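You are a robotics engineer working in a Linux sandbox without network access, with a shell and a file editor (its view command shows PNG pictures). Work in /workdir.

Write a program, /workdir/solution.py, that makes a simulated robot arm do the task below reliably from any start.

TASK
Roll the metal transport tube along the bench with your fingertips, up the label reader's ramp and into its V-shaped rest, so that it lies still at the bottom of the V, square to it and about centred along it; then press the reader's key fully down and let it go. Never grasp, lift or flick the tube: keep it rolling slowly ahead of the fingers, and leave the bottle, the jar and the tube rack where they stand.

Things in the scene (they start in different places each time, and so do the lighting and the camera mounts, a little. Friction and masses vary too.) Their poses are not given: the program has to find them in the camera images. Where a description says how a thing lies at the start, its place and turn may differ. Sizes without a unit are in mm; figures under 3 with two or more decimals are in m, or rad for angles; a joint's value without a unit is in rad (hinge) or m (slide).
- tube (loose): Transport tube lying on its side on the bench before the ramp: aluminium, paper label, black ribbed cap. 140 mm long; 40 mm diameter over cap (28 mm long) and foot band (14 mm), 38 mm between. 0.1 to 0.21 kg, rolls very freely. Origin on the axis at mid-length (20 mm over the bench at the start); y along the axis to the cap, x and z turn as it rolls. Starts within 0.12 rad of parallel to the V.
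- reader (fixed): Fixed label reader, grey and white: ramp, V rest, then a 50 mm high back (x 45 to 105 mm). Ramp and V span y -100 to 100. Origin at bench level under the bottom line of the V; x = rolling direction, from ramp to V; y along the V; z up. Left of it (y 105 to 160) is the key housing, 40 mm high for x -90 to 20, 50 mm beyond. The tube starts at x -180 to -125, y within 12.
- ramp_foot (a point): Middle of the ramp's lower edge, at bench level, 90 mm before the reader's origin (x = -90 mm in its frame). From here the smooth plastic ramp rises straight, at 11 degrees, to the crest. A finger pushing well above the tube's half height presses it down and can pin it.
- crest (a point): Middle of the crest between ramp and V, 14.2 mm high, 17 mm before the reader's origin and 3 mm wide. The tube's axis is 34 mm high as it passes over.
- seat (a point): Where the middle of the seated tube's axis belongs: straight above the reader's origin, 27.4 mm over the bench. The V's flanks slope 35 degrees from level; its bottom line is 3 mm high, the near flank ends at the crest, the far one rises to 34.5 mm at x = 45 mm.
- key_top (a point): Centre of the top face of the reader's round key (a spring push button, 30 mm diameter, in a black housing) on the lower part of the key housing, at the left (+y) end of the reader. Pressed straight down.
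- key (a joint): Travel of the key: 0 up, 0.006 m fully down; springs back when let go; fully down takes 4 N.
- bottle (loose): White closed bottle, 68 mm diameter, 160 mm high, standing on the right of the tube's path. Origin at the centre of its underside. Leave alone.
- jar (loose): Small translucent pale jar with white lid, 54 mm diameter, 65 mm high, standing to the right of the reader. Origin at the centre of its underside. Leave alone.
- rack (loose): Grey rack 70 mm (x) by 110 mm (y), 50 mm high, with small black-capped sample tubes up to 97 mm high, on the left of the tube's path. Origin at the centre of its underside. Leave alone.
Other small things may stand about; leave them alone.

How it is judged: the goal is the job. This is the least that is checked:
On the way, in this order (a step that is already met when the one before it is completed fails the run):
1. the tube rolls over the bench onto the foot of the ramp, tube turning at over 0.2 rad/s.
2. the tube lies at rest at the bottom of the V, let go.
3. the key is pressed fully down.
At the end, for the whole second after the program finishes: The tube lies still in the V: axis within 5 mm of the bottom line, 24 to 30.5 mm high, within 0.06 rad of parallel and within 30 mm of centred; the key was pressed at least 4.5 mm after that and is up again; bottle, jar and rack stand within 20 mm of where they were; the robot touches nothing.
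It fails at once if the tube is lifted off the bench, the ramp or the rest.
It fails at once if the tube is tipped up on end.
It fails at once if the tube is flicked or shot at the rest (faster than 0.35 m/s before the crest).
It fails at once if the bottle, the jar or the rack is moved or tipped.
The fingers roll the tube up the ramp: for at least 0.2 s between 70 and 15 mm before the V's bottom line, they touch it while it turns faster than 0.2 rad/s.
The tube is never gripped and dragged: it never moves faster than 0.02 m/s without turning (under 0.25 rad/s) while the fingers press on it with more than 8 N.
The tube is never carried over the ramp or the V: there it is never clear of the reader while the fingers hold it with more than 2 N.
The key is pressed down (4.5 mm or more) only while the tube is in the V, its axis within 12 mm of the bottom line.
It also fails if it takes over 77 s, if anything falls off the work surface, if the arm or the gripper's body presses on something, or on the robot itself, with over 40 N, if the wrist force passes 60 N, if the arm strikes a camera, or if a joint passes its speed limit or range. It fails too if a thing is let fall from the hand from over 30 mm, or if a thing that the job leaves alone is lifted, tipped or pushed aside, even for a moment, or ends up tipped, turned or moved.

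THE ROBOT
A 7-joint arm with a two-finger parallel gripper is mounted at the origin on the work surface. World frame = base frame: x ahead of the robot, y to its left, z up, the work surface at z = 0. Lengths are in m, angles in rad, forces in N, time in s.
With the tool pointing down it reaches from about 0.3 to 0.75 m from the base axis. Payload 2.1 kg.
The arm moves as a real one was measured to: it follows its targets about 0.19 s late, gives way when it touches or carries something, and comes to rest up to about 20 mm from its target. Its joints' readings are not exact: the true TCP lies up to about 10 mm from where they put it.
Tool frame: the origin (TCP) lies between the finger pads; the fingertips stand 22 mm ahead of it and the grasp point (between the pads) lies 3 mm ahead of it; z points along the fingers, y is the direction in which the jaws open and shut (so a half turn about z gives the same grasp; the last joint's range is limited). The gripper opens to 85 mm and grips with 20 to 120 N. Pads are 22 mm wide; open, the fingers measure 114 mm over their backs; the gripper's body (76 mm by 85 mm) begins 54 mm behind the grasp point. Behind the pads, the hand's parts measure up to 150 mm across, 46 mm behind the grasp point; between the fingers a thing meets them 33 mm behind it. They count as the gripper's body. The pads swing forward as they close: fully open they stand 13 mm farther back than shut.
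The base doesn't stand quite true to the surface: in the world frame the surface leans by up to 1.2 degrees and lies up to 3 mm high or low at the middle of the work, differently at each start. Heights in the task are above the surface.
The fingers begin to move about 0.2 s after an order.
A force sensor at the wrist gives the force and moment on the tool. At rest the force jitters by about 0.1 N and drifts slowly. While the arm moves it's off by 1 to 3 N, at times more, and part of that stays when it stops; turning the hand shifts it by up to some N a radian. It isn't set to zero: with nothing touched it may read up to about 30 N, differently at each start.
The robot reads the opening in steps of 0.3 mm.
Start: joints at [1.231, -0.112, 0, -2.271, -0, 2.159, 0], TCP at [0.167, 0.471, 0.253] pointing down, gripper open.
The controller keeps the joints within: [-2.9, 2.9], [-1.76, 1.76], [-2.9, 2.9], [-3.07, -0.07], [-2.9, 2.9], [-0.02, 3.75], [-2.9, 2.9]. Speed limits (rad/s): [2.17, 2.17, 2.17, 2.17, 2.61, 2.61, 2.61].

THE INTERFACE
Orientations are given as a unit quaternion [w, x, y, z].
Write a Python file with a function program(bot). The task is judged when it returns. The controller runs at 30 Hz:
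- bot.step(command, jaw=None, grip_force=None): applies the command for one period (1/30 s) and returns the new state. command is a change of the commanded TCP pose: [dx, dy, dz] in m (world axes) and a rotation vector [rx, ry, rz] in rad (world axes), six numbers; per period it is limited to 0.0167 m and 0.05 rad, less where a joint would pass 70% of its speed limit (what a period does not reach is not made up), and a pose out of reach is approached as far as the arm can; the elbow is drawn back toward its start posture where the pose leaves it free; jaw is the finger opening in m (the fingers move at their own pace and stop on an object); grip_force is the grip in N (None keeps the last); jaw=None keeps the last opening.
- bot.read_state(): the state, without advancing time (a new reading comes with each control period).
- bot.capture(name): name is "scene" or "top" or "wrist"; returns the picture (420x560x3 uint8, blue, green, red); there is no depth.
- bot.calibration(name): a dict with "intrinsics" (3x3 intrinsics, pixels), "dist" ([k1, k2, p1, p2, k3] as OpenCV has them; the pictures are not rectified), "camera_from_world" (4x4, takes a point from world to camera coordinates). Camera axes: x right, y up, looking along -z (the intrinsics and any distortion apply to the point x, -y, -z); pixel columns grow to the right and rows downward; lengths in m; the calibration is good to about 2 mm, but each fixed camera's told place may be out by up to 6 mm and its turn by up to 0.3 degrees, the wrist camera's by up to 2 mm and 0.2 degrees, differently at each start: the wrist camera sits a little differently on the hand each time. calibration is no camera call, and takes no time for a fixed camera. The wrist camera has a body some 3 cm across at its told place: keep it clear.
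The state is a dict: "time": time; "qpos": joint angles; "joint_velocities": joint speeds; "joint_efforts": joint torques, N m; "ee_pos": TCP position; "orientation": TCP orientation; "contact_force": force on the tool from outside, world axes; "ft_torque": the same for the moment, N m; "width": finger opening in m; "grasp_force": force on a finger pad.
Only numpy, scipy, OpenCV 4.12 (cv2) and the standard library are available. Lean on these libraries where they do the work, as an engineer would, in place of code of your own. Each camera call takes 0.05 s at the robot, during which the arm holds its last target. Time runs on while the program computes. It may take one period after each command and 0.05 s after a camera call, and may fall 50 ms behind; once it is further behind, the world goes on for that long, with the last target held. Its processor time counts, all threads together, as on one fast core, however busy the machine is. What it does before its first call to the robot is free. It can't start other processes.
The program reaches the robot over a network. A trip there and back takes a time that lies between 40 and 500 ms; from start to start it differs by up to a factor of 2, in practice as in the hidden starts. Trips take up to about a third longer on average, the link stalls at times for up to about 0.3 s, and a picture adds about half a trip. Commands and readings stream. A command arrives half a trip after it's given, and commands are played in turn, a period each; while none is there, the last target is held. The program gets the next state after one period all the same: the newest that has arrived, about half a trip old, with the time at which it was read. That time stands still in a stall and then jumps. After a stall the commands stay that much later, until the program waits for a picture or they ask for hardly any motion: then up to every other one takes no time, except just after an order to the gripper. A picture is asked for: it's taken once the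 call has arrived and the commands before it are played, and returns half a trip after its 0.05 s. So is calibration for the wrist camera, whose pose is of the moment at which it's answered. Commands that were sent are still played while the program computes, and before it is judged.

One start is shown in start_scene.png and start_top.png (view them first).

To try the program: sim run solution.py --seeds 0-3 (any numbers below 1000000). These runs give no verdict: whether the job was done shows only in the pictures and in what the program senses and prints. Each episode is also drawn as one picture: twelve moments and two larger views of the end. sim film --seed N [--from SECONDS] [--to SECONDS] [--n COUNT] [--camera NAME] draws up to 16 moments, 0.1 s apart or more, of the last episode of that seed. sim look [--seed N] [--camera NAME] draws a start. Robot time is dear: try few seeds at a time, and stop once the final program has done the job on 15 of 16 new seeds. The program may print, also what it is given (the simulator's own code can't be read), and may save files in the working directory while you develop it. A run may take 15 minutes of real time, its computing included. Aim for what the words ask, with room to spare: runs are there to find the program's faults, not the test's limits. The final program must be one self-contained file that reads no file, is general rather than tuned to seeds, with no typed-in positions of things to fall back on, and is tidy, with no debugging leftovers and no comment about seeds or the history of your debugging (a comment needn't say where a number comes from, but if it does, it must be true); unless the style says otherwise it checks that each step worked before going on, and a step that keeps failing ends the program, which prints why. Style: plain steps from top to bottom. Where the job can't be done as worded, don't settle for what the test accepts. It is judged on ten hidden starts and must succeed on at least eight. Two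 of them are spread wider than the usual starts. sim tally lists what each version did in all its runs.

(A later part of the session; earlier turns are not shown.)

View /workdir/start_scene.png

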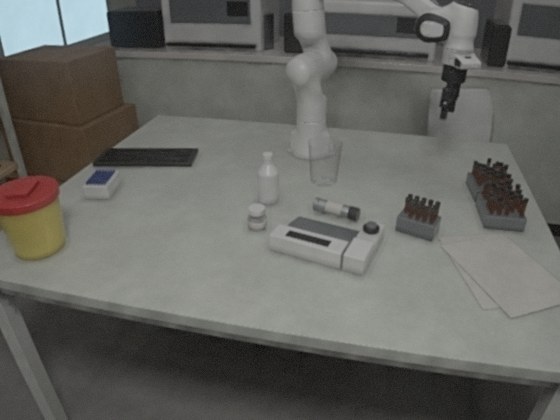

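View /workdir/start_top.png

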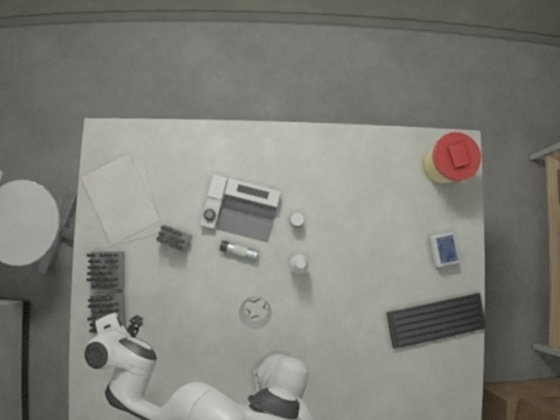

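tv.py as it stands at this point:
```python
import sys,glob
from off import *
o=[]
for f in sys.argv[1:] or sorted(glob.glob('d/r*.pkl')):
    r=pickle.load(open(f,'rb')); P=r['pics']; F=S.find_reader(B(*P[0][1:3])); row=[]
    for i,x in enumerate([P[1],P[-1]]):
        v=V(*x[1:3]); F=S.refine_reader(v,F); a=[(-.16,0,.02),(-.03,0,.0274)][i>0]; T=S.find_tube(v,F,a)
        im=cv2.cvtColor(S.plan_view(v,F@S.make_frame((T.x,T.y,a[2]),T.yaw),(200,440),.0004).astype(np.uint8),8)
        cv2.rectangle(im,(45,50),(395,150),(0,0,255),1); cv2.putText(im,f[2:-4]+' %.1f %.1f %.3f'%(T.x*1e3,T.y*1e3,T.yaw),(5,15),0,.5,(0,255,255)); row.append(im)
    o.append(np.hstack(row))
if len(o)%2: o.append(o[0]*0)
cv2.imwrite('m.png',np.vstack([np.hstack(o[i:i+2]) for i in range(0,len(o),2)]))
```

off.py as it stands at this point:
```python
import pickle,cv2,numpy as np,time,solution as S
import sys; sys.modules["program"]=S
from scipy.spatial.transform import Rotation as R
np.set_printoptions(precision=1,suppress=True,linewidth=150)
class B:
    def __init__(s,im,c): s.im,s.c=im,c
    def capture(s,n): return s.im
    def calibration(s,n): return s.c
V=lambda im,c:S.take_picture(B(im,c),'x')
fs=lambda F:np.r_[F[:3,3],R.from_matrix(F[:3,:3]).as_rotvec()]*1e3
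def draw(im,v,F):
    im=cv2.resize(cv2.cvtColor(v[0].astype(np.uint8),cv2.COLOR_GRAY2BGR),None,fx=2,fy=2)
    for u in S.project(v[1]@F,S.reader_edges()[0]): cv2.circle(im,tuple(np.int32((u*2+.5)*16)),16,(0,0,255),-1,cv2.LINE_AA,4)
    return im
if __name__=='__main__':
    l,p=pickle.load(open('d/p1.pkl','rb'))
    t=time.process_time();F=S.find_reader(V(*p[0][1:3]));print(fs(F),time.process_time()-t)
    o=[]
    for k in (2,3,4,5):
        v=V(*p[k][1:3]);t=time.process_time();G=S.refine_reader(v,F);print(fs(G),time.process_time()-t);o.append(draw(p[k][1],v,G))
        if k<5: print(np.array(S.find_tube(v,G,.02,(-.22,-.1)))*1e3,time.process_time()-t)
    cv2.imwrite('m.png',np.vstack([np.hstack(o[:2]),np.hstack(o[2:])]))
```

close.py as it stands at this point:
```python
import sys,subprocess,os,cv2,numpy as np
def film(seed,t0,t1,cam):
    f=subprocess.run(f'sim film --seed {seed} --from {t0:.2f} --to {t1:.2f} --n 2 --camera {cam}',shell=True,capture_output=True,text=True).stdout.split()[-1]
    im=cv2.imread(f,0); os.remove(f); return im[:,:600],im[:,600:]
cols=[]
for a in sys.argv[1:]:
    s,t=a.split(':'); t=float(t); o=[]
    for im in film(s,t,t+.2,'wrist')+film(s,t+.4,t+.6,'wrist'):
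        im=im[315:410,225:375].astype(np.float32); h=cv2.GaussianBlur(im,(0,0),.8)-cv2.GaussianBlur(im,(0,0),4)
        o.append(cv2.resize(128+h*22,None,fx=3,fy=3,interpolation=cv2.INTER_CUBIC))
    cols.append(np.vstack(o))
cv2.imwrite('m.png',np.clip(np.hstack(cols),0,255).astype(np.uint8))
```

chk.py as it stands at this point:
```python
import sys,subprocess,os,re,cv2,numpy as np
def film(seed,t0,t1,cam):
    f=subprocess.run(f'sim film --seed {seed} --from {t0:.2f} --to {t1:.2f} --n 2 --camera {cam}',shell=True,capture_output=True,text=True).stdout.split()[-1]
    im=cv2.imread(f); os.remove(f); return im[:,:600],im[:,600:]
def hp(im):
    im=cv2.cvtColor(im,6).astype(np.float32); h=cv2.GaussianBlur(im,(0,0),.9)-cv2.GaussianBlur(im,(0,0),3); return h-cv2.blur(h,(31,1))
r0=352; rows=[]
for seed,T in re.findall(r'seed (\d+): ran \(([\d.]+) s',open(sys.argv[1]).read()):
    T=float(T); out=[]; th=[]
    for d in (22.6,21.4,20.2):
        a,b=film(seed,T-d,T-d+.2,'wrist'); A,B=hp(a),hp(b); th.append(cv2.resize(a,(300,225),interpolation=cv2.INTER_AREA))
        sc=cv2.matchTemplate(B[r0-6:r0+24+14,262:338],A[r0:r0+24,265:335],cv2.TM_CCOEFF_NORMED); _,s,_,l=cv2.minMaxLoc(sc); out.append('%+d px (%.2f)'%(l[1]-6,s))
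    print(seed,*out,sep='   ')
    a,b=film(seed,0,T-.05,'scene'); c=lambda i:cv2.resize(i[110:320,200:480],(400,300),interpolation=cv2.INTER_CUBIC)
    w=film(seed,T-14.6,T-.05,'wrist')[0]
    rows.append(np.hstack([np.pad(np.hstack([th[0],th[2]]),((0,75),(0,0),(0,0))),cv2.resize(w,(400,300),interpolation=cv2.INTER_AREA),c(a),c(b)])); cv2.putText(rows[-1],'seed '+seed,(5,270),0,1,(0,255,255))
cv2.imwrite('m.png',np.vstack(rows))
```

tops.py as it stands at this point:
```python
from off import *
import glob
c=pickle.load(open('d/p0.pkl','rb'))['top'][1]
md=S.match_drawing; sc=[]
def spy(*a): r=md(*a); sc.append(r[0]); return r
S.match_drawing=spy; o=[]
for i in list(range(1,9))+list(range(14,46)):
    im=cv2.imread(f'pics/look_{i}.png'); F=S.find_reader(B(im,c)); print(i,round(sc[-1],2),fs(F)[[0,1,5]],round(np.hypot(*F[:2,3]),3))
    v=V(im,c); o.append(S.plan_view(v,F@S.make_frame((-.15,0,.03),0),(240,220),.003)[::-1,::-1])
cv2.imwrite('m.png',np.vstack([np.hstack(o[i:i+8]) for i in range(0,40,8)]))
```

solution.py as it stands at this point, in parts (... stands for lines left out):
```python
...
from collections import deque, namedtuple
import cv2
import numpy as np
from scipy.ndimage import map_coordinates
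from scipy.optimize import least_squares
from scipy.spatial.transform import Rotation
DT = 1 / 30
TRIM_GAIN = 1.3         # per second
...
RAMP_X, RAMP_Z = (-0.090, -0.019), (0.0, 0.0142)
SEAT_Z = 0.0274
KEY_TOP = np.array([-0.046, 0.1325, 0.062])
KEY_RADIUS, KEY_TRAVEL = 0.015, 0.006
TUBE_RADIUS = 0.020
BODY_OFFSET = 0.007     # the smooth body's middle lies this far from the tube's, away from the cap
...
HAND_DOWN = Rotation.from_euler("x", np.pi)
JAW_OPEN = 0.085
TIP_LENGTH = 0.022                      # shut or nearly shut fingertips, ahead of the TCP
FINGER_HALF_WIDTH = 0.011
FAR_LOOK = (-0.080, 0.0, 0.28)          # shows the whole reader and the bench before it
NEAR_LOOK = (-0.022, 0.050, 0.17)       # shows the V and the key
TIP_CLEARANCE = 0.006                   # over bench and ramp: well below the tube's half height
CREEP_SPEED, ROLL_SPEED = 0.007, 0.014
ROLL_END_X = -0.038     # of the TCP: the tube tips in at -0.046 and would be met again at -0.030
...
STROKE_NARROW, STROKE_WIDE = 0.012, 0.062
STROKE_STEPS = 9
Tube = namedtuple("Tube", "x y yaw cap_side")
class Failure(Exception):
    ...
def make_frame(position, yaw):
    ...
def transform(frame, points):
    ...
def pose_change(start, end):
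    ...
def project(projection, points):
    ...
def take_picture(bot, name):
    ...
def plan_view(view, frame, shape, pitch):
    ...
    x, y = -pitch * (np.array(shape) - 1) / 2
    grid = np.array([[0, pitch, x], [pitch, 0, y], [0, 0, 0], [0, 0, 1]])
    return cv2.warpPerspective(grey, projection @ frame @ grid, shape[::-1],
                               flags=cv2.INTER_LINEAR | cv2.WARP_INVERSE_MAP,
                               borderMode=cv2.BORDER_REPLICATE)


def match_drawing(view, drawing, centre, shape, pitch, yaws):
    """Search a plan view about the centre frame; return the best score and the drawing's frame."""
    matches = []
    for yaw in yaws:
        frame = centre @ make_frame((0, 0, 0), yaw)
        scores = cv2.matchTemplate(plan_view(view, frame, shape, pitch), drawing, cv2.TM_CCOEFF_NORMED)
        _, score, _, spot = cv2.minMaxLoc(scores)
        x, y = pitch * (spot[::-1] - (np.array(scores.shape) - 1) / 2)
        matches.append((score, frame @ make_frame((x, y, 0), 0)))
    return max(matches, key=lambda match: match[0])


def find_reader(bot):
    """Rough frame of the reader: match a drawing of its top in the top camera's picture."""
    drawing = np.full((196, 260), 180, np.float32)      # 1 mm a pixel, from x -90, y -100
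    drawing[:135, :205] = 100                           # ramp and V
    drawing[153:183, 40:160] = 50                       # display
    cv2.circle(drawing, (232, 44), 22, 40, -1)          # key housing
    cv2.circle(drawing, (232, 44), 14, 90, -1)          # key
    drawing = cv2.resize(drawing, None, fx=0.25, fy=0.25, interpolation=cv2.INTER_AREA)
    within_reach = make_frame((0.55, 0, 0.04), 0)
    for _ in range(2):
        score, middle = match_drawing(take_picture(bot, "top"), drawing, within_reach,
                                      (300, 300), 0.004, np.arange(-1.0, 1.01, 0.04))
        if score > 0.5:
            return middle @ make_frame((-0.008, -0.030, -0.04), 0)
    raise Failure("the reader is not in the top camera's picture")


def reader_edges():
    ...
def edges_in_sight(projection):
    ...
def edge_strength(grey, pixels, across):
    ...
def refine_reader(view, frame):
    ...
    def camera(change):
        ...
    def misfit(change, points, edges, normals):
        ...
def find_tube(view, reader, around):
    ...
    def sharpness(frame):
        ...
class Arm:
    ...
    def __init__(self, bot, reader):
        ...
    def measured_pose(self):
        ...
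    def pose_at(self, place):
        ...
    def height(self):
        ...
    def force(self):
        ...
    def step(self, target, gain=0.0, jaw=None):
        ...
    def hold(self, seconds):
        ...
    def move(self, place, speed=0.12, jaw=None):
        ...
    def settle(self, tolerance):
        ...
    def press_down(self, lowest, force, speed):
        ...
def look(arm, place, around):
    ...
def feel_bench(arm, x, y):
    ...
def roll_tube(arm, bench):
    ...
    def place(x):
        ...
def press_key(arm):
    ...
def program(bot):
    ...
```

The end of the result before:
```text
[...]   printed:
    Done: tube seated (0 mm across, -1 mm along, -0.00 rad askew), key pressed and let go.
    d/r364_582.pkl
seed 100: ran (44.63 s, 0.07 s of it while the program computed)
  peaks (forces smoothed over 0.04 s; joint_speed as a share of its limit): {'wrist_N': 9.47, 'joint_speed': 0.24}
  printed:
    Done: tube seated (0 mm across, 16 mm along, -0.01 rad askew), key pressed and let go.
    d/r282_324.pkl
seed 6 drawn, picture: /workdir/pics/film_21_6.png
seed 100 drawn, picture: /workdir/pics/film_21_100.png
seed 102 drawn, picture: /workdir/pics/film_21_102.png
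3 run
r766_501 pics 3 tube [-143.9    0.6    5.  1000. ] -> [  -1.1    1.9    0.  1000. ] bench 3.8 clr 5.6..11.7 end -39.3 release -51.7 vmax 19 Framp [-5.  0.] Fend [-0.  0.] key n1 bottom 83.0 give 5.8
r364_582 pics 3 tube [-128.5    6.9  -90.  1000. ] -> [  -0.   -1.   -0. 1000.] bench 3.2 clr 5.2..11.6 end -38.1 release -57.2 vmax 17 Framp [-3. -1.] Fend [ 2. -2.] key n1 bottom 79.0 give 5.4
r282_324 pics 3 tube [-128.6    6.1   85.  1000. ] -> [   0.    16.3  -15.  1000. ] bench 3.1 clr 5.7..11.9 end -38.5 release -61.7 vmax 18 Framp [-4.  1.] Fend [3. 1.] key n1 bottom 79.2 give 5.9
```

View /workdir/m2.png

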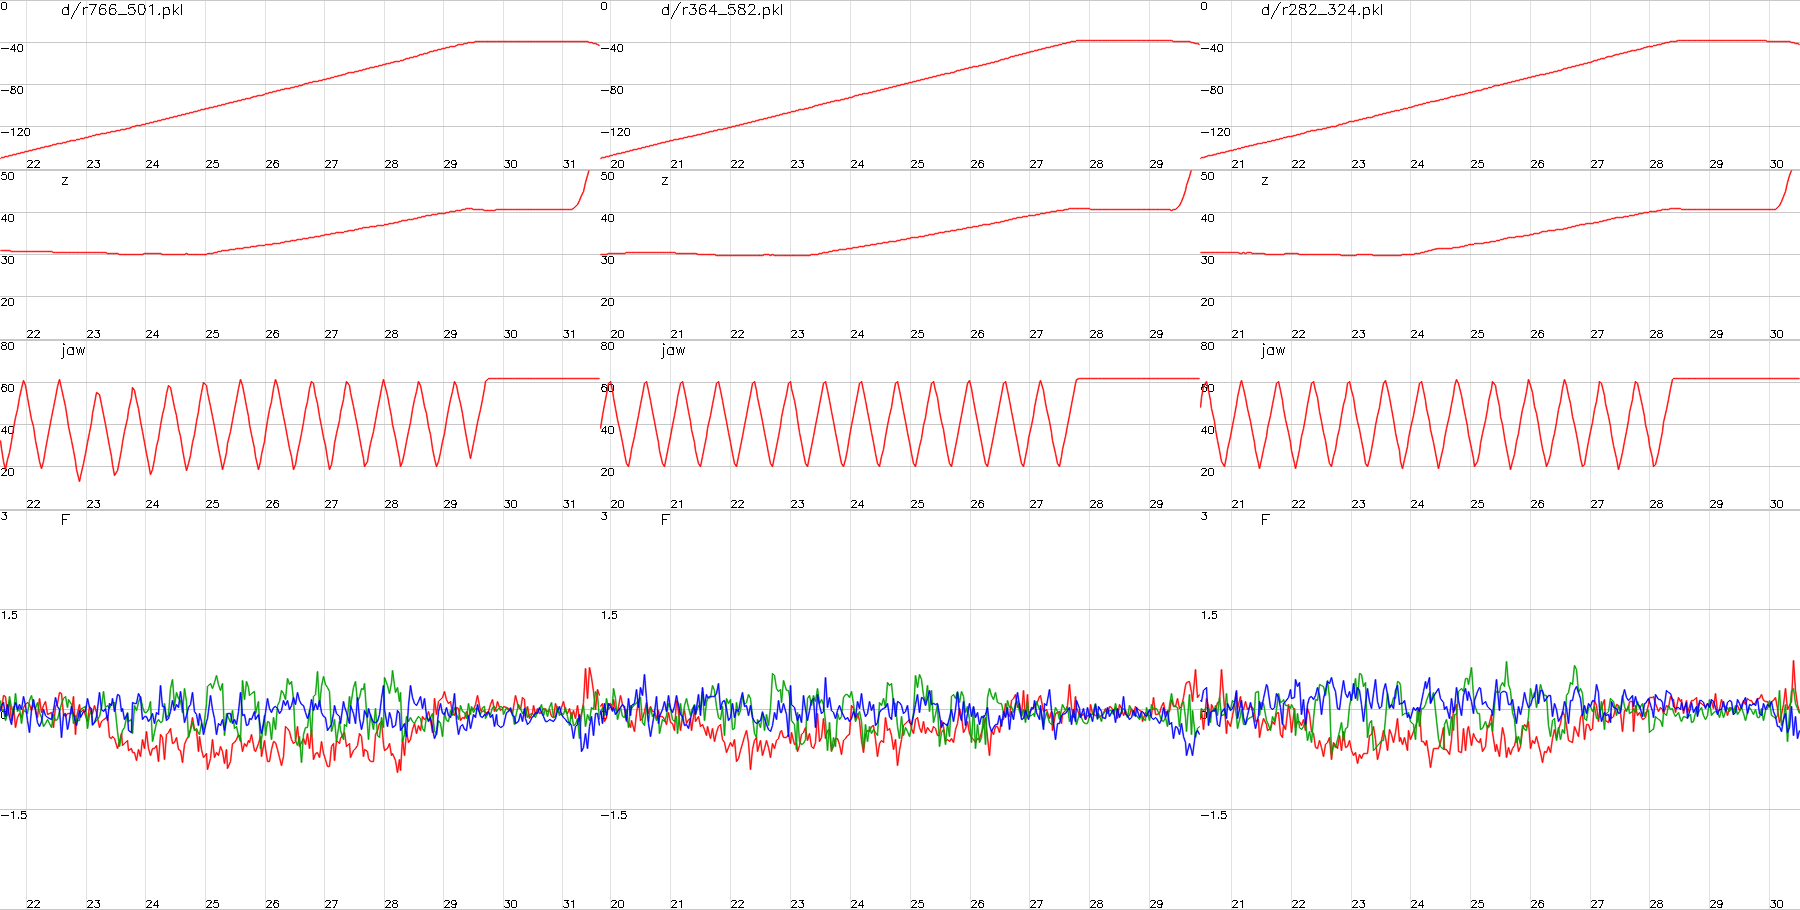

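```bash
cd /workdir; cat > spin.py <<'E'
import sys,subprocess,os,re,cv2,numpy as np
def film(seed,t0,t1,cam):
    f=subprocess.run(f'sim film --seed {seed} --from {t0:.2f} --to {t1:.2f} --n 2 --camera {cam}',shell=True,capture_output=True,text=True).stdout.split()[-1]
    im=cv2.imread(f); os.remove(f); return im[:,:600],im[:,600:]
def hp(im):
    im=cv2.cvtColor(im,6).astype(np.float32); h=cv2.GaussianBlur(im,(0,0),.8)-cv2.GaussianBlur(im,(0,0),2); return np.clip(h-cv2.blur(h,(15,1)),-2.5,2.5)
def shift(a,b):
    A,B=hp(a),hp(b); g=np.minimum(a[...,1],b[...,1])[352:380].mean(0); c=int(np.argmax(cv2.blur(g[None],(25,1))[0,280:320]))+280
    ok=g>.72*g[c]; l=c; r=c
    while ok[l-1] and l>265: l-=1
    while ok[r+1] and r<335: r+=1
    l+=4; r-=4
    if r-l<14: return '   n/a   '
    sc=cv2.matchTemplate(B[346:390,l-3:r+3],A[350:376,l:r],cv2.TM_CCOEFF_NORMED); _,s,_,p=cv2.minMaxLoc(sc); return '%+3d(%.2f)'%(p[1]-4,s)
if __name__=='__main__':
  rows=[]
  for seed,T in re.findall(r'seed (\d+): ran \(([\d.]+) s',open(sys.argv[1]).read()):
    T=float(T); out=[]
    for d in eval(sys.argv[2]):
        a,b=film(seed,T-d,T-d+.2,'wrist'); out.append(shift(a,b))
        if len(out)==1: first=a
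    print(seed,*out,sep='  ')
    s0,s1=film(seed,0,T-.05,'scene'); c=lambda i:cv2.resize(i[100:325,180:480],(400,300),interpolation=cv2.INTER_CUBIC); z=lambda i:cv2.resize(i,(400,300),interpolation=cv2.INTER_AREA)
    rows.append(np.hstack([z(first),z(b),c(s0),c(s1)])); cv2.putText(rows[-1],'seed '+seed,(5,50),0,1,(0,255,255))
  cv2.imwrite('m.png',np.vstack(rows))
E
python spin.py o2.txt "(23.5,23.3,23.1,22,21.8,21.6,20.6,20.4,20.2)"
```

View /workdir/m.png

```text
102   +7(0.38)  +11(0.35)   +8(0.84)   +9(0.75)   +5(0.67)   +9(0.68)   +5(0.70)   +8(0.69)   +9(0.80)
6   +6(0.49)  +12(0.49)   +7(0.69)  +10(0.74)   +4(0.62)   +9(0.55)   +4(0.62)   +9(0.57)  +10(0.65)
100   -1(0.88)   +1(0.65)  +14(0.51)  +12(0.45)  +13(0.66)   +0(0.57)  +12(0.54)   -1(0.42)  +11(0.33)
```

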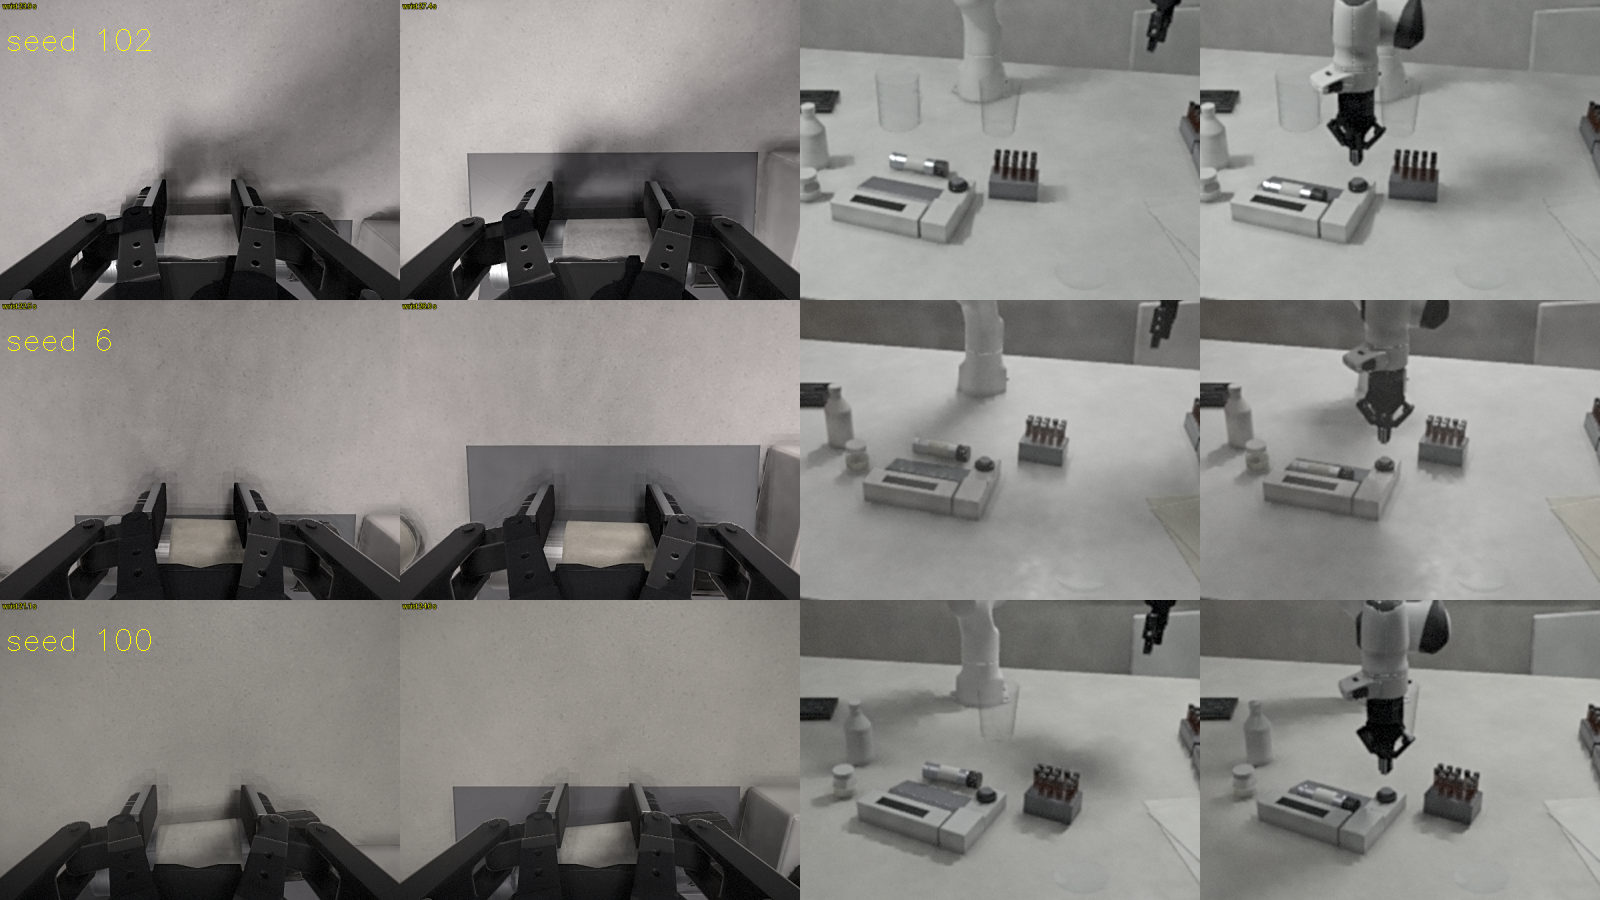

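```bash
cd /workdir; sed -n '1,70p;200,400p' solution.py; awk 'length>110' solution.py
```

```text
"""Roll the transport tube up the reader's ramp into its V rest, then press the reader's key.

Lengths are in m. Unless named otherwise, places are in the reader's frame: origin on the
bench under the V, x from ramp to V, y along the V, z up. A frame is a level 4x4 matrix.
"""
from collections import deque, namedtuple

import cv2
import numpy as np
from scipy.ndimage import map_coordinates
from scipy.optimize import least_squares
from scipy.spatial.transform import Rotation

DT = 1 / 30
TRIM_GAIN = 1.3         # per second

# The shapes of the reader and the tube.
RAMP_X, RAMP_Z = (-0.090, -0.019), (0.0, 0.0142)
SEAT_Z = 0.0274
KEY_TOP = np.array([-0.046, 0.1325, 0.062])
KEY_RADIUS, KEY_TRAVEL = 0.015, 0.006
TUBE_RADIUS = 0.020
BODY_OFFSET = 0.007     # the smooth body's middle lies this far from the tube's, away from the cap

# The hand points down with its jaws along the V, so both fingers push with their edges.
HAND_DOWN = Rotation.from_euler("x", np.pi)
JAW_OPEN = 0.085
TIP_LENGTH = 0.022                      # shut or nearly shut fingertips, ahead of the TCP
FINGER_HALF_WIDTH = 0.011

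FAR_LOOK = (-0.080, 0.0, 0.28)          # shows the whole reader and the bench before it
NEAR_LOOK = (-0.022, 0.050, 0.17)       # shows the V and the key
TIP_CLEARANCE = 0.006                   # over bench and ramp: well below the tube's half height
CREEP_SPEED, ROLL_SPEED = 0.007, 0.014
ROLL_END_X = -0.038     # of the TCP: the tube tips in at -0.046 and would be met again at -0.030

# Still pads can brake the tube's spin so that it skids up the smooth ramp. So the jaws stroke
# in and out while they push: their friction then acts along the tube, where it cancels.
STROKE_NARROW, STROKE_WIDE = 0.012, 0.062
STROKE_STEPS = 9

Tube = namedtuple("Tube", "x y yaw cap_side")


class Failure(Exception):
    """A step did not work."""


# ---------------------------------------------------------------- geometry

def make_frame(position, yaw):
    frame = np.eye(4)
    frame[:3, :3] = Rotation.from_euler("z", yaw).as_matrix()
    frame[:3, 3] = position
    return frame


def transform(frame, points):
    return np.asarray(points) @ frame[:3, :3].T + frame[:3, 3]


def pose_change(start, end):
    """Shift and rotation vector from one (position, rotation) pose to another."""
    return np.r_[end[0] - start[0], (end[1] * start[1].inv()).as_rotvec()]


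def project(projection, points):
    pixels = transform(projection, points)
    return pixels[:, :2] / pixels[:, 2:]

def find_tube(view, reader, around):
    """Find the tube within 60 mm of a place, at that place's height."""
    pitch = 0.001
    drawing = np.full((53, 153), 130, np.float32)       # cap toward +y
    drawing[7:46, 6:118] = 150                          # metal
    drawing[7:46, 44:94] = 180                          # label
    drawing[6:47, 118:147] = 40                         # cap
    yaws = np.linspace(-0.24, 0.24, 9)
    score, frame = match_drawing(view, drawing, reader @ make_frame(around, 0), (173, 241), pitch,
                                 np.r_[yaws, yaws + np.pi])
    if score < 0.5:
        raise Failure("the tube is not in the wrist picture")

    # Outline and highlights run along the axis: at the right yaw they line up.
    def sharpness(frame):
        return np.sum(np.diff(plan_view(view, frame, (49, 137), pitch).mean(axis=1)) ** 2)

    frame = max((frame @ make_frame((0, 0, 0), yaw) for yaw in np.linspace(-0.15, 0.15, 61)),
                key=sharpness)

    # Shadows pull the match aside, so centre it on the rows where the label outshines the cap.
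    label, cap = (plan_view(view, frame @ make_frame((0, y, 0), 0), (81, 18), pitch).mean(axis=1)
                  for y in (0.0, 0.056))
    contrast = np.convolve(np.log((label + 20) / (cap + 20)), np.ones(41), "valid")
    offset = pitch * (np.argmax(contrast) - 20)
    frame = np.linalg.inv(reader) @ frame @ make_frame((offset, 0, 0), 0)
    return Tube(frame[0, 3], frame[1, 3], np.arctan(frame[1, 0] / frame[0, 0]), np.sign(frame[1, 1]))


# ---------------------------------------------------------------- motion

class Arm:
    """Leads the TCP along paths in the reader's frame.

    Joint friction leaves the arm short of its targets, so a slow integrator trims the
    commands until the measured pose lies on the recent part of the path.
    """

    def __init__(self, bot, reader):
        self.bot = bot
        self.reader = reader
        self.state = bot.read_state()
        self.target = self.sent = self.measured_pose()
        self.recent = deque([self.target], maxlen=18)
        self.trim = np.zeros(6)

    def measured_pose(self):
        return (np.array(self.state["ee_pos"]),
                Rotation.from_quat(self.state["orientation"], scalar_first=True))

    def pose_at(self, place):
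        return transform(self.reader, place), Rotation.from_matrix(self.reader[:3, :3]) * HAND_DOWN

    def height(self):
        return self.state["ee_pos"][2] - self.reader[2, 3]

    def force(self):
        return np.array(self.state["contact_force"])

    def step(self, target, gain=0.0, jaw=None):
        self.target = target
        self.recent.append(target)
        measured = self.measured_pose()
        error = min((pose_change(measured, pose) for pose in self.recent),
                    key=lambda change: np.linalg.norm(change[:3]))
        limit = np.repeat([0.03, 0.06], 3)
        self.trim = np.clip(self.trim + gain * DT * error, -limit, limit)
        command = target[0] + self.trim[:3], Rotation.from_rotvec(self.trim[3:]) * target[1]
        self.state = self.bot.step(pose_change(self.sent, command), jaw=jaw)
        self.sent = command

    def hold(self, seconds):
        """Keep the command as it is; return the mean force of the last few readings."""
        forces = []
        for _ in range(round(seconds / DT)):
            self.step(self.target)
            forces.append(self.force())
        return np.mean(forces[-6:], axis=0)

    def move(self, place, speed=0.12, jaw=None):
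        """Go straight to a place, starting and stopping smoothly."""
        position, rotation = self.target
        shift, turn = np.split(pose_change(self.target, self.pose_at(place)), 2)
        seconds = max(np.linalg.norm(shift) / speed, np.linalg.norm(turn) / 0.35, 0.6)
        for phase in np.linspace(0, np.pi, round(seconds / DT)):
            share = (1 - np.cos(phase)) / 2
            self.step((position + share * shift, Rotation.from_rotvec(share * turn) * rotation), jaw=jaw)

    def settle(self, tolerance):
        """Trim the command until the TCP is at its target."""
        for count in range(round(4.0 / DT)):
            self.step(self.target, TRIM_GAIN)
            miss = np.linalg.norm(self.state["ee_pos"] - self.target[0])
            if miss < tolerance and count > 15:
                return
        if miss > tolerance + 0.005:
            raise Failure(f"the hand stopped {miss * 1000:.0f} mm from its target")

    def press_down(self, lowest, force, speed):
        """Lower the hand until it is stopped with that force; return heights and forces on the way."""
        rest = self.hold(0.6)[2]
        position, rotation = self.target
        heights, forces = [], []
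        for drop in np.arange(0, self.height() - lowest + 0.04, speed * DT):
            self.step((position - (0, 0, drop), rotation), gain=np.array([1, 1, 0, 1, 1, 1]))
            heights.append(self.height())
            forces.append(self.force()[2] - rest)
            stopped = len(heights) > 5 and np.ptp(heights[-5:]) < 0.0004
            if (stopped and min(forces[-2:]) > force) or forces[-1] > 20:
                return np.array(heights), np.array(forces)
            if heights[-1] < lowest:
                break
        raise Failure("the fingertips met nothing firm on their way down")


# ---------------------------------------------------------------- the steps

def look(arm, place, around):
    """Look down from a place: renew the reader's frame and find the tube around another."""
    for nudge in ((0, 0, 0), (-0.010, 0.015, 0.020), (-0.010, -0.015, 0.030)):
        arm.move(np.add(place, nudge), speed=0.14, jaw=JAW_OPEN)
        arm.hold(0.8)
        view = take_picture(arm.bot, "wrist")
        try:
            arm.reader = refine_reader(view, arm.reader)
            return find_tube(view, arm.reader, around)
        except Failure as failure:
            reason = failure
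    raise reason


def feel_bench(arm, x, y):
    """Touch the bench with the fingertips at their longest; return the point touched."""
    arm.move((x, y, 0.085), jaw=STROKE_NARROW)
    arm.settle(0.003)
    arm.move((x, y, TIP_LENGTH + 0.020), speed=0.05)
    heights, _ = arm.press_down(TIP_LENGTH - 0.016, force=4.5, speed=0.010)
    if heights[-1] > TIP_LENGTH + 0.013:
        raise Failure("the fingers met something above the bench")
    return x, y, heights[-1] - TIP_LENGTH


def roll_tube(arm, bench):
    """Skim from the touched point over bench and ramp until the tube has tipped over the crest."""
    start_x, y, bench_z = bench

    def place(x):
        floor = np.interp(x, (start_x, 0), (bench_z, 0))    # the bench is not quite level
        ramp = np.interp(x + FINGER_HALF_WIDTH, RAMP_X, RAMP_Z)
        return np.array([x, y, floor + ramp + TIP_CLEARANCE + TIP_LENGTH])

    arm.move(place(start_x))
    arm.settle(0.002)
    rest = arm.hold(0.3)

    # The joints break free one by one, so the hand creeps at first to keep its height.
    creep = np.arange(start_x, start_x + 0.022, CREEP_SPEED * DT)
    for count, x in enumerate(np.r_[creep, np.arange(creep[-1], ROLL_END_X, ROLL_SPEED * DT)]):
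        jaw = STROKE_NARROW if count // STROKE_STEPS % 2 else STROKE_WIDE
        arm.step(arm.pose_at(place(x)), TRIM_GAIN, jaw)
        if np.linalg.norm(arm.force() - rest) > 12:
            raise Failure("the tube or the fingers are stuck")

    # Spread the fingers to bring a trailing end over as well, then draw them back.
    arm.step(arm.target, jaw=STROKE_WIDE)
    arm.settle(0.002)
    arm.hold(0.8)
    arm.move(place(ROLL_END_X) + (-0.030, 0, 0.045), speed=0.04)


def press_key(arm):
    """Press the key to its stop with the shut fingers, and let it go."""
    touch = KEY_TOP + (0, 0, TIP_LENGTH)
    for _ in range(2):
        arm.move(touch + (0, 0, 0.040), jaw=0.0)
        arm.hold(0.5)
        arm.move(touch + (0, 0, 0.016), speed=0.04)
        arm.settle(0.0015)
        if arm.state["width"] > 0.004:
            raise Failure("the fingers did not shut")
        heights, forces = arm.press_down(touch[2] - 0.020, force=8.0, speed=0.008)
        pressed = arm.hold(0.4)[2]
        arm.move(touch + (0, 0, 0.050), speed=0.05)
        if pressed - arm.hold(0.8)[2] < 4 or arm.height() < touch[2] + 0.020:
            raise Failure("the fingers did not come off the key")

        # The key gives under the fingers before it stops them; its housing would not.
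        give = np.ptp(heights[forces > 1.5])
        if give > 0.002 and abs(heights[-1] - (touch[2] - KEY_TRAVEL)) < 0.007:
            return
    raise Failure("the key did not go fully down")


def program(bot):
    try:
        # 1. Find the reader from above, then the reader and the tube from the wrist.
        arm = Arm(bot, find_reader(bot))
        tube = look(arm, FAR_LOOK, around=(-0.160, 0, TUBE_RADIUS))

        # 2. Feel for the bench just behind the tube's body. A skewed tube has a trailing end
        #    and drifts toward it, so the hand starts farther back and a little to that side.
```

```bash
cd /workdir; python - <<'E'
s=open('solution.py').read()
for a,b in [("TIP_CLEARANCE = 0.006 ","TIP_CLEARANCE = 0.007 "),
 ("        floor = np.interp(x, (start_x, 0), (bench_z, 0))    # the bench is not quite level\n","        # The bench is not quite level, so at the V touch and sight count half each.\n        floor = np.interp(x, (start_x, 0), (bench_z, bench_z / 2))\n"),
 ("their friction then acts along the tube, where it cancels.","their friction then acts along the tube, not against its spin.")]:
    assert a in s; s=s.replace(a,b)
open('solution.py','w').write(s)
E
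sim run solution.py --seeds 200-204 | tee o3.txt | grep -v "printed\|drawn"; python spin.py o3.txt "(22.6,22.4,22.2,20.8,20.6,20.4)"
```

View /workdir/m.png

```text
seed 200: ran (48.91 s, 0.07 s of it while the program computed)
  peaks (forces smoothed over 0.04 s; joint_speed as a share of its limit): {'wrist_N': 10.77, 'joint_speed': 0.25}
    Done: tube seated (-1 mm across, -2 mm along, -0.01 rad askew), key pressed and let go.
seed 201: ran (46.49 s, 0.07 s of it while the program computed)
  peaks (forces smoothed over 0.04 s; joint_speed as a share of its limit): {'wrist_N': 10.49, 'joint_speed': 0.22}
    Done: tube seated (-1 mm across, 3 mm along, 0.00 rad askew), key pressed and let go.
seed 202: ran (36.33 s, 0.06 s of it while the program computed)
  peaks (forces smoothed over 0.04 s; joint_speed as a share of its limit): {'wrist_N': 7.62, 'joint_speed': 0.24}
    Stopped: the tube is not seated in the V: -45 mm across, 35 mm along, 0.21 rad askew.
seed 203: ran (48.7 s, 0.07 s of it while the program computed)
  peaks (forces smoothed over 0.04 s; joint_speed as a share of its limit): {'wrist_N': 11.27, 'joint_speed': 0.26}
    Done: tube seated (-1 mm across, 9 mm along, -0.01 rad askew), key pressed and let go.
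seed 204: ran (48.06 s, 0.13 s of it while the program computed)
  peaks (forces smoothed over 0.04 s; joint_speed as a share of its limit): {'wrist_N': 9.71, 'joint_speed': 0.26}
    Done: tube seated (0 mm across, -17 mm along, -0.00 rad askew), key pressed and let go.
5 run
200   +7(0.32)  +12(0.27)   +7(0.64)   +7(0.46)   +6(0.28)   -1(0.13)
201  +10(0.37)   +9(0.69)   +7(0.35)   +0(0.18)   +7(0.67)   +6(0.39)
202   +0(1.00)   +0(0.97)   -1(0.77)   +0(0.96)   +1(0.90)   +1(0.87)
203  +10(0.43)   +6(0.79)   +7(0.51)  +10(0.53)   +6(0.78)   +7(0.39)
204  +11(0.68)   +4(0.58)  +10(0.59)  +11(0.66)   +4(0.61)  +10(0.58)
```

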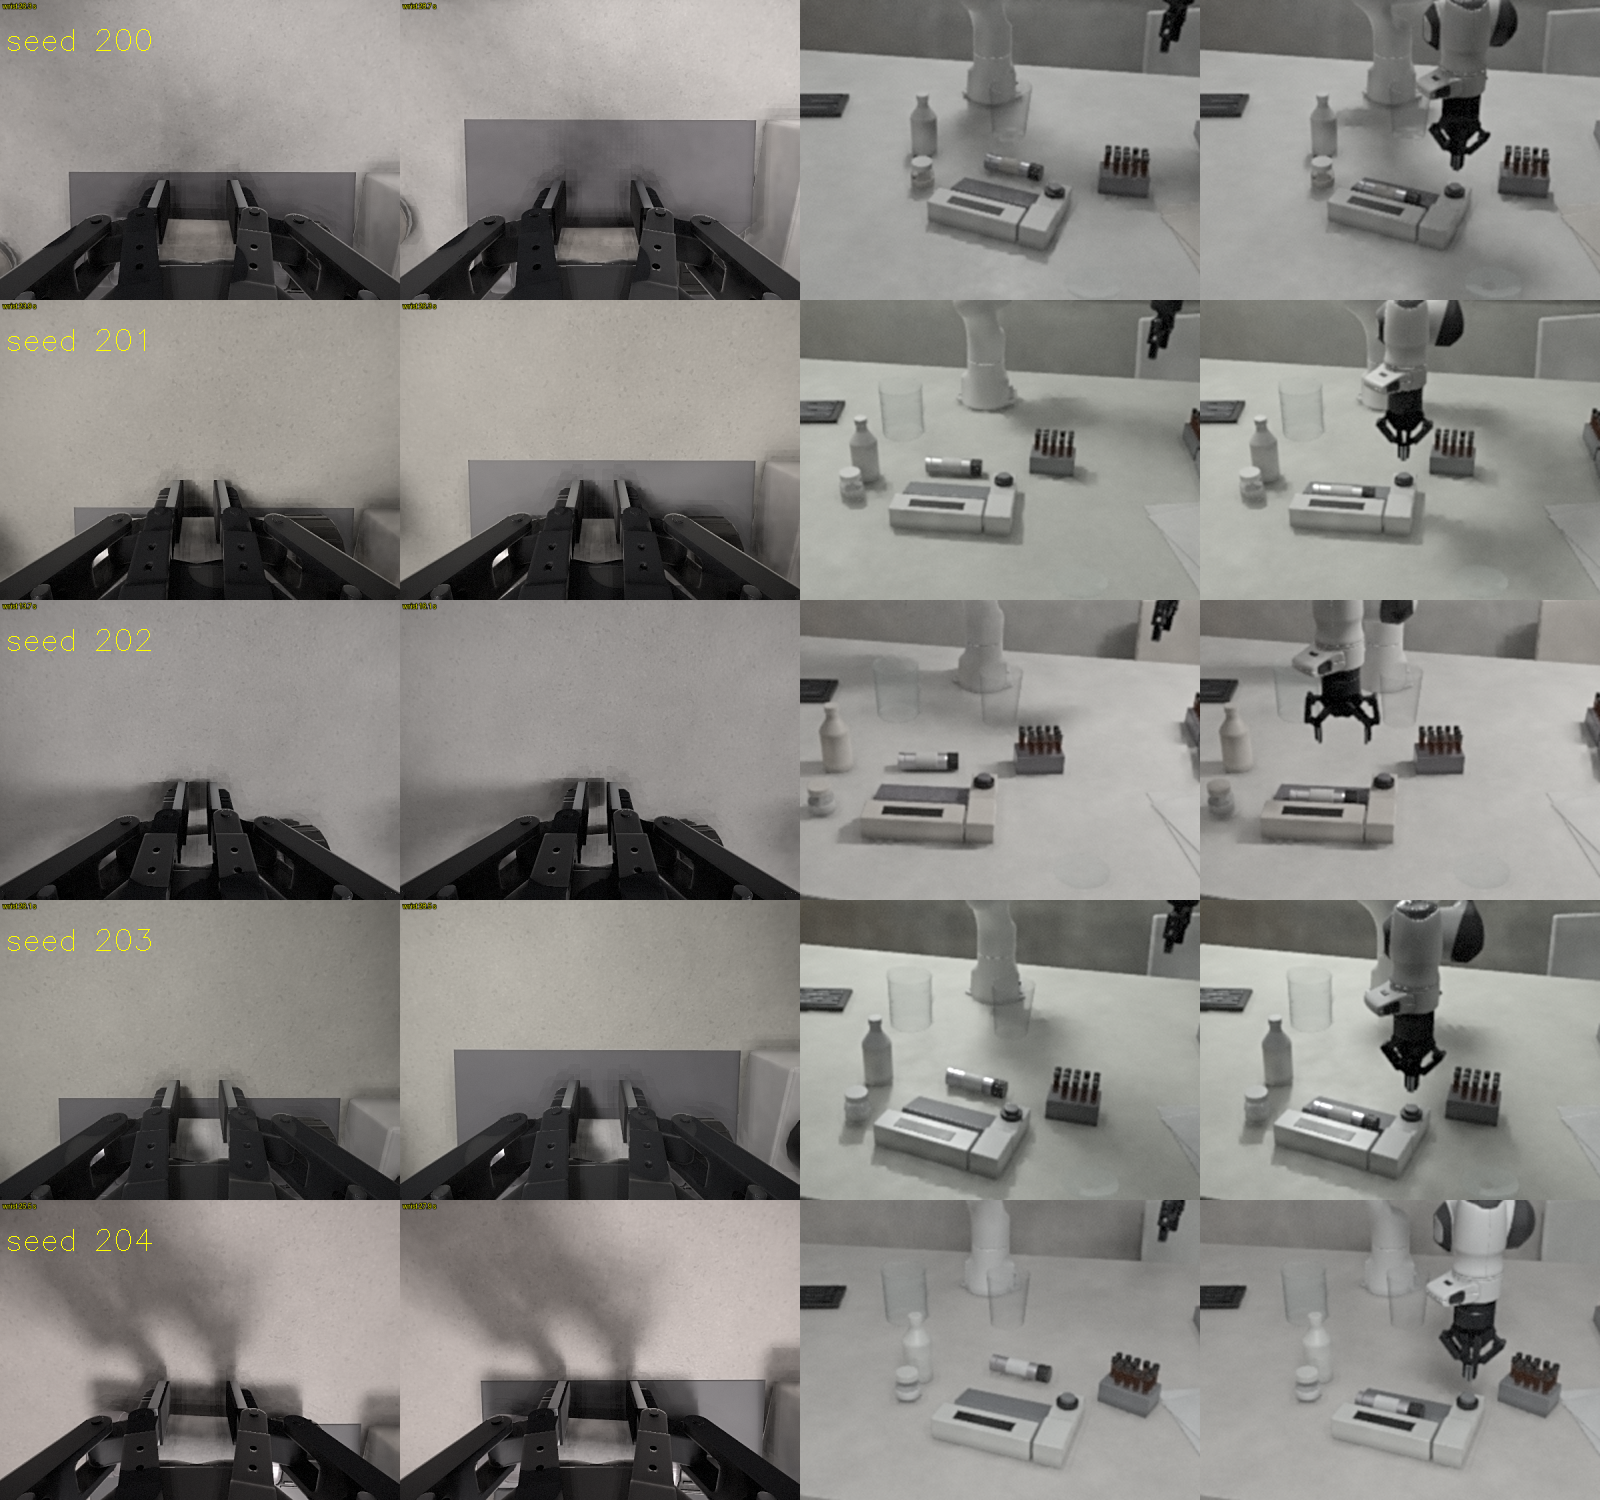

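```bash
cd /workdir; cat solution.py wrap.txt > dev.py; sim run dev.py --seeds 202 | tee o4.txt; F=$(grep -o 'd/r.*pkl' o4.txt); python tv.py $F; python -c "
from off import *
r=pickle.load(open('$F','rb')); a=np.hstack([r['pics'][1][1],r['pics'][-1][1]]); m=cv2.imread('m.png')[:,:1120]; cv2.imwrite('m.png',np.vstack([a,m]))"
```

View /workdir/m.png

```text
seed 202: ran (36.39 s, 0.12 s of it while the program computed)
  peaks (forces smoothed over 0.04 s; joint_speed as a share of its limit): {'wrist_N': 7.62, 'joint_speed': 0.24}
  printed:
    Stopped: the tube is not seated in the V: -45 mm across, 35 mm along, 0.21 rad askew.
    d/r900_262.pkl
seed 202 drawn, picture: /workdir/pics/film_27_202.png
1 run
```

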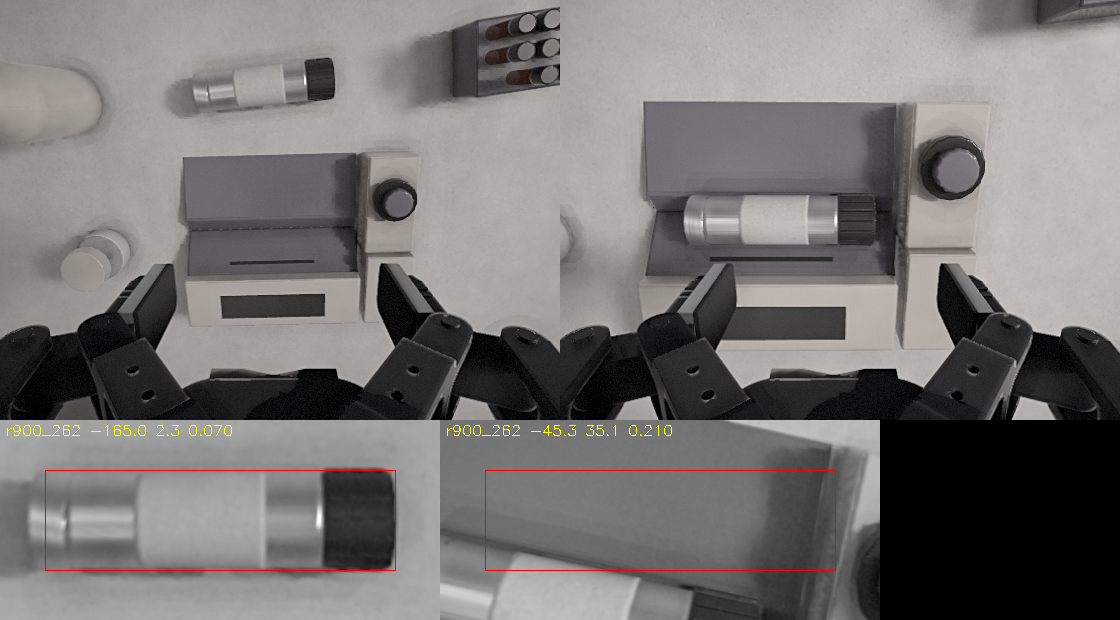

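```bash
cd /workdir; python - <<'E'
s=open('solution.py').read()
a='''        scores = cv2.matchTemplate(plan_view(view, frame, shape, pitch), drawing, cv2.TM_CCOEFF_NORMED)
'''
b='''        plan = plan_view(view, frame, shape, pitch)
        likeness = cv2.matchTemplate(plan, drawing, cv2.TM_CCOEFF_NORMED)
        contrast = cv2.matchTemplate(plan, drawing, cv2.TM_CCOEFF) / (drawing.size * drawing.var())
        scores = likeness * np.clip(contrast / 0.7, 0, 1)   # a faint shadow of the same shape is no match
'''
assert a in s; s=s.replace(a,b).replace("if score < 0.5:","if score < 0.4:").replace("if score > 0.5:","if score > 0.4:")
open('solution.py','w').write(s)
E
cat > marg.py <<'E'
import glob
from off import *
md=S.match_drawing
def spy(view,drawing,centre,shape,pitch,yaws):
    best=md(view,drawing,centre,shape,pitch,yaws); alt=0; altn=0
    for yaw in yaws:
        fr=centre@S.make_frame((0,0,0),yaw); pl=S.plan_view(view,fr,shape,pitch); n=cv2.matchTemplate(pl,drawing,5); c=cv2.matchTemplate(pl,drawing,4)/(drawing.size*drawing.var())
        b=S.transform(np.linalg.inv(fr),best[1][:3,3])[:2]/pitch+(np.array(n.shape)-1)/2; I,J=np.indices(n.shape); far=(abs(I-b[0])>22)|(abs(J-b[1])>25)
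        alt=max(alt,(n*np.clip(c/.7,0,1))[far].max()); altn=max(altn,n[far].max())
    print('%.2f/%.2f(was %.2f)'%(best[0],alt,altn),end=' '); return best
S.match_drawing=spy
for f in sorted(glob.glob('d/r*.pkl')+glob.glob('d/old/r*.pkl')):
    r=pickle.load(open(f,'rb')); P=r['pics']; print(f[-11:-4],end=' '); F=S.find_reader(B(*P[0][1:3]))
    for i,x in enumerate(P[1:]):
        v=V(*x[1:3]); F=S.refine_reader(v,F); print(np.array(S.find_tube(v,F,[(-.16,0,.02),(-.03,0,.0274)][i>0])[:3])*1e3,end='  ')
    print()
E
python marg.py; python tops.py 2>/dev/null| awk '{print $2}' | sort | head -3
```

```text
028_192 0.91/0.52(was 0.60) 0.84/0.43(was 0.61) [-136.2   13.1   35. ]  0.76/0.56(was 0.57) [ -0.  12. -10.]  
0.58
0.66
0.75
Traceback (most recent call last):
  File "/workdir/marg.py", line 13, in <module>
    r=pickle.load(open(f,'rb')); P=r['pics']; print(f[-11:-4],end=' '); F=S.find_reader(B(*P[0][1:3]))
TypeError: Tube.__new__() missing 1 required positional argument: 'cap_side'
```

```bash
cd /workdir; sed -i 's/^md=S.match_drawing$/md=S.match_drawing; S.Tube.__new__.__defaults__=(1,)/' marg.py; sed -i "s/print('%.2f\/%.2f(was %.2f)'%(best\[0\],alt,altn),end=' ')/pl=S.plan_view(view,best[1],drawing.shape,pitch); print('%.2f\/%.2f(was %.2f) gain %.2f'%(best[0],alt,altn,cv2.matchTemplate(pl,drawing,4)[0,0]\/drawing.size\/drawing.var()),end=' ')/" marg.py; python marg.py
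```

```text
028_192 0.91/0.52(was 0.60) gain 0.81 0.84/0.43(was 0.61) gain 0.77 [-136.2   13.1   35. ]  0.76/0.56(was 0.57) gain 0.87 [ -0.  12. -10.]  
364_582 0.67/0.58(was 0.58) gain 0.53 0.71/0.25(was 0.65) gain 0.68 [-126.3    7.   -50. ]  0.68/0.23(was 0.42) gain 0.71 [-0.  6.  0.]  
447_712 0.89/0.50(was 0.61) gain 0.77 0.60/0.22(was 0.52) gain 0.56 [-167.1    0.9  -90. ]  0.78/0.31(was 0.56) gain 0.76 [-0.3 -5.7 -5. ]  
675_144 0.88/0.58(was 0.59) gain 0.86 0.74/0.44(was 0.63) gain 0.65 [-174.     1.5 -100. ]  0.75/0.36(was 0.75) gain 0.79 [-0.4 -9.1  5. ]  
804_962 0.91/0.54(was 0.61) gain 0.81 0.77/0.40(was 0.55) gain 0.68 [-176.8   -1.  -105. ]  0.81/0.35(was 0.69) gain 0.80 [  0. -14.   0.]  
808_611 0.92/0.49(was 0.59) gain 0.83 0.81/0.64(was 0.68) gain 0.72 [-149.2    9.4 -130. ]  0.83/0.36(was 0.78) gain 0.75 [ -1.  -2. -10.]  
818_346 0.85/0.58(was 0.58) gain 0.70 0.76/0.38(was 0.67) gain 0.81 [-148.4    1.2 -110. ]  0.72/0.53(was 0.66) gain 0.94 [ 0. -8. -5.]  
282_324 0.79/0.45(was 0.62) gain 0.62 0.64/0.28(was 0.57) gain 0.60 [-128.6    6.1   85. ]  0.68/0.40(was 0.53) gain 0.72 [  0.   16.3 -15. ]  
364_582 0.67/0.58(was 0.58) gain 0.53 0.71/0.25(was 0.65) gain 0.68 [-126.3    7.   -50. ]  0.69/0.19(was 0.41) gain 0.74 [-0. -1. -0.]  
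556_439 0.88/0.58(was 0.61) gain 0.69 0.69/0.22(was 0.65) gain 0.61 [-135.7   -7.2    0. ]  0.77/0.29(was 0.67) gain 0.80 [-0.3 -5.7  0. ]  
766_501 0.89/0.55(was 0.57) gain 0.72 0.76/0.57(was 0.65) gain 0.75 [-143.9    0.6    5. ]  0.67/0.39(was 0.53) gain 0.85 [-1.1  1.9  0. ]  
804_962 0.91/0.54(was 0.61) gain 0.81 0.77/0.40(was 0.55) gain 0.68 [-176.8   -1.  -105. ]  0.81/0.36(was 0.70) gain 0.80 [  0. -14.  -5.]  
900_262 0.88/0.58(was 0.61) gain 0.79 0.84/0.51(was 0.63) gain 0.76 [-165.     2.3   70. ]  0.79/0.62(was 0.81) gain 0.91 [-0. 13. -0.]
```

```bash
cd /workdir; python - <<'E'
s=open('solution.py').read()
def rep(a,b):
    global s
    assert s.count(a)==1,a
    s=s.replace(a,b)
def span(a,b,c):
    global s
    i=s.index(a); j=s.index(b,i); s=s[:i]+c+s[j:]
rep('''def match_drawing(view, drawing, centre, shape, pitch, yaws):
    """Search a plan view about the centre frame; return the best score and the drawing's frame."""
''','''def match_drawing(view, drawing, centre, shape, pitch, yaws, full_contrast):
    """Search a plan view about the centre frame; return the best score and the drawing's frame.

    A patch with less than that share of the drawing's contrast, such as a shadow, scores less.
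    """
''')
rep("np.clip(contrast / 0.7, 0, 1)   # a faint shadow of the same shape is no match","np.clip(contrast / full_contrast, 0, 1)")
rep("np.arange(-1.0, 1.01, 0.04))\n        if score > 0.4","np.arange(-1.0, 1.01, 0.04), full_contrast=0.3)\n        if score > 0.65")
span("    drawing = np.full((53, 153)","    # Outline and",'''    drawing = np.full((41, 141), 130, np.float32)       # metal
    drawing[:, 38:88] = 170                             # label
    drawing[:, 113:] = 50                               # cap, toward +y
    yaws = np.linspace(-0.24, 0.24, 9)
    score, frame = match_drawing(view, drawing, reader @ make_frame(around, 0), (161, 221), pitch,
                                 np.r_[yaws, yaws + np.pi], full_contrast=1.5)
    if score < 0.25:
        raise Failure("the tube is not in the wrist picture")

''')
rep("    # Shadows pull the match aside, so centre it on the rows","    # Then centre it on the rows")
open('solution.py','w').write(s)
E
sed -i 's/pitch,yaws)/pitch,yaws,full_contrast)/g; s/c\/.7/c\/full_contrast/' marg.py; sed -i 's/def spy(\*a): r=md(\*a)/def spy(*a,**k): r=md(*a,**k)/' tops.py; python marg.py;  python tops.py 2>/dev/null| awk '{print $2}' | sort | head -3
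```

```text
028_192 0.91/0.57(was 0.60) gain 0.81 0.52/0.27(was 0.71) gain 0.89 [-136.3   12.    30. ]  0.57/0.35(was 0.70) gain 0.98 [ -0.  11. -10.]  
364_582 0.89/0.58(was 0.58) gain 0.53 0.38/0.22(was 0.78) gain 0.77 [-128.8    5.9  -90. ]  0.40/0.13(was 0.56) gain 0.79 [-0.  6.  0.]  
447_712 0.89/0.56(was 0.61) gain 0.77 0.39/0.17(was 0.68) gain 0.67 [-164.2   -0.1  -30. ]  0.52/0.24(was 0.73) gain 0.91 [-0. -6. -5.]  
675_144 0.88/0.58(was 0.59) gain 0.86 0.47/0.28(was 0.72) gain 0.80 [-174.     1.5 -100. ]  0.52/0.22(was 0.85) gain 0.93 [  0. -10. -10.]  
804_962 0.91/0.61(was 0.61) gain 0.81 0.49/0.28(was 0.67) gain 0.83 [-176.8   -1.  -105. ]  0.54/0.24(was 0.78) gain 0.93 [  0. -15.   0.]  
808_611 0.92/0.56(was 0.59) gain 0.83 0.53/0.39(was 0.75) gain 0.87 [-149.3    8.4 -130. ]  0.51/0.23(was 0.85) gain 0.86 [ -1.  -3. -10.]  
818_346 0.85/0.58(was 0.58) gain 0.70 0.48/0.28(was 0.84) gain 0.92 [-148.7    0.3 -105. ]  0.54/0.32(was 0.85) gain 1.03 [ -0.  -9. -10.]  
282_324 0.89/0.57(was 0.62) gain 0.62 0.37/0.17(was 0.64) gain 0.70 [-128.7    5.1   80. ]  0.43/0.23(was 0.70) gain 0.83 [  0.  16. -15.]  
364_582 0.89/0.58(was 0.58) gain 0.53 0.38/0.22(was 0.78) gain 0.77 [-128.8    5.9  -90. ]  0.41/0.14(was 0.55) gain 0.81 [ 0. -1. -0.]  
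556_439 0.90/0.58(was 0.61) gain 0.69 0.42/0.17(was 0.80) gain 0.73 [-135.7   -7.2    0. ]  0.55/0.23(was 0.84) gain 0.94 [-1. -7.  0.]  
766_501 0.89/0.57(was 0.57) gain 0.72 0.50/0.38(was 0.77) gain 0.89 [-139.3    0.1   90. ]  0.48/0.22(was 0.64) gain 0.94 [-1.  1.  0.]  
804_962 0.91/0.61(was 0.61) gain 0.81 0.49/0.28(was 0.67) gain 0.83 [-176.8   -1.  -105. ]  0.55/0.25(was 0.79) gain 0.94 [  0. -15.  -5.]  
900_262 0.88/0.58(was 0.61) gain 0.79 0.54/0.33(was 0.73) gain 0.91 [-165.     1.3   70. ]  0.61/0.39(was 0.89) gain 1.03 [ 0. 12. -0.]  
0.81
0.84
0.84
```

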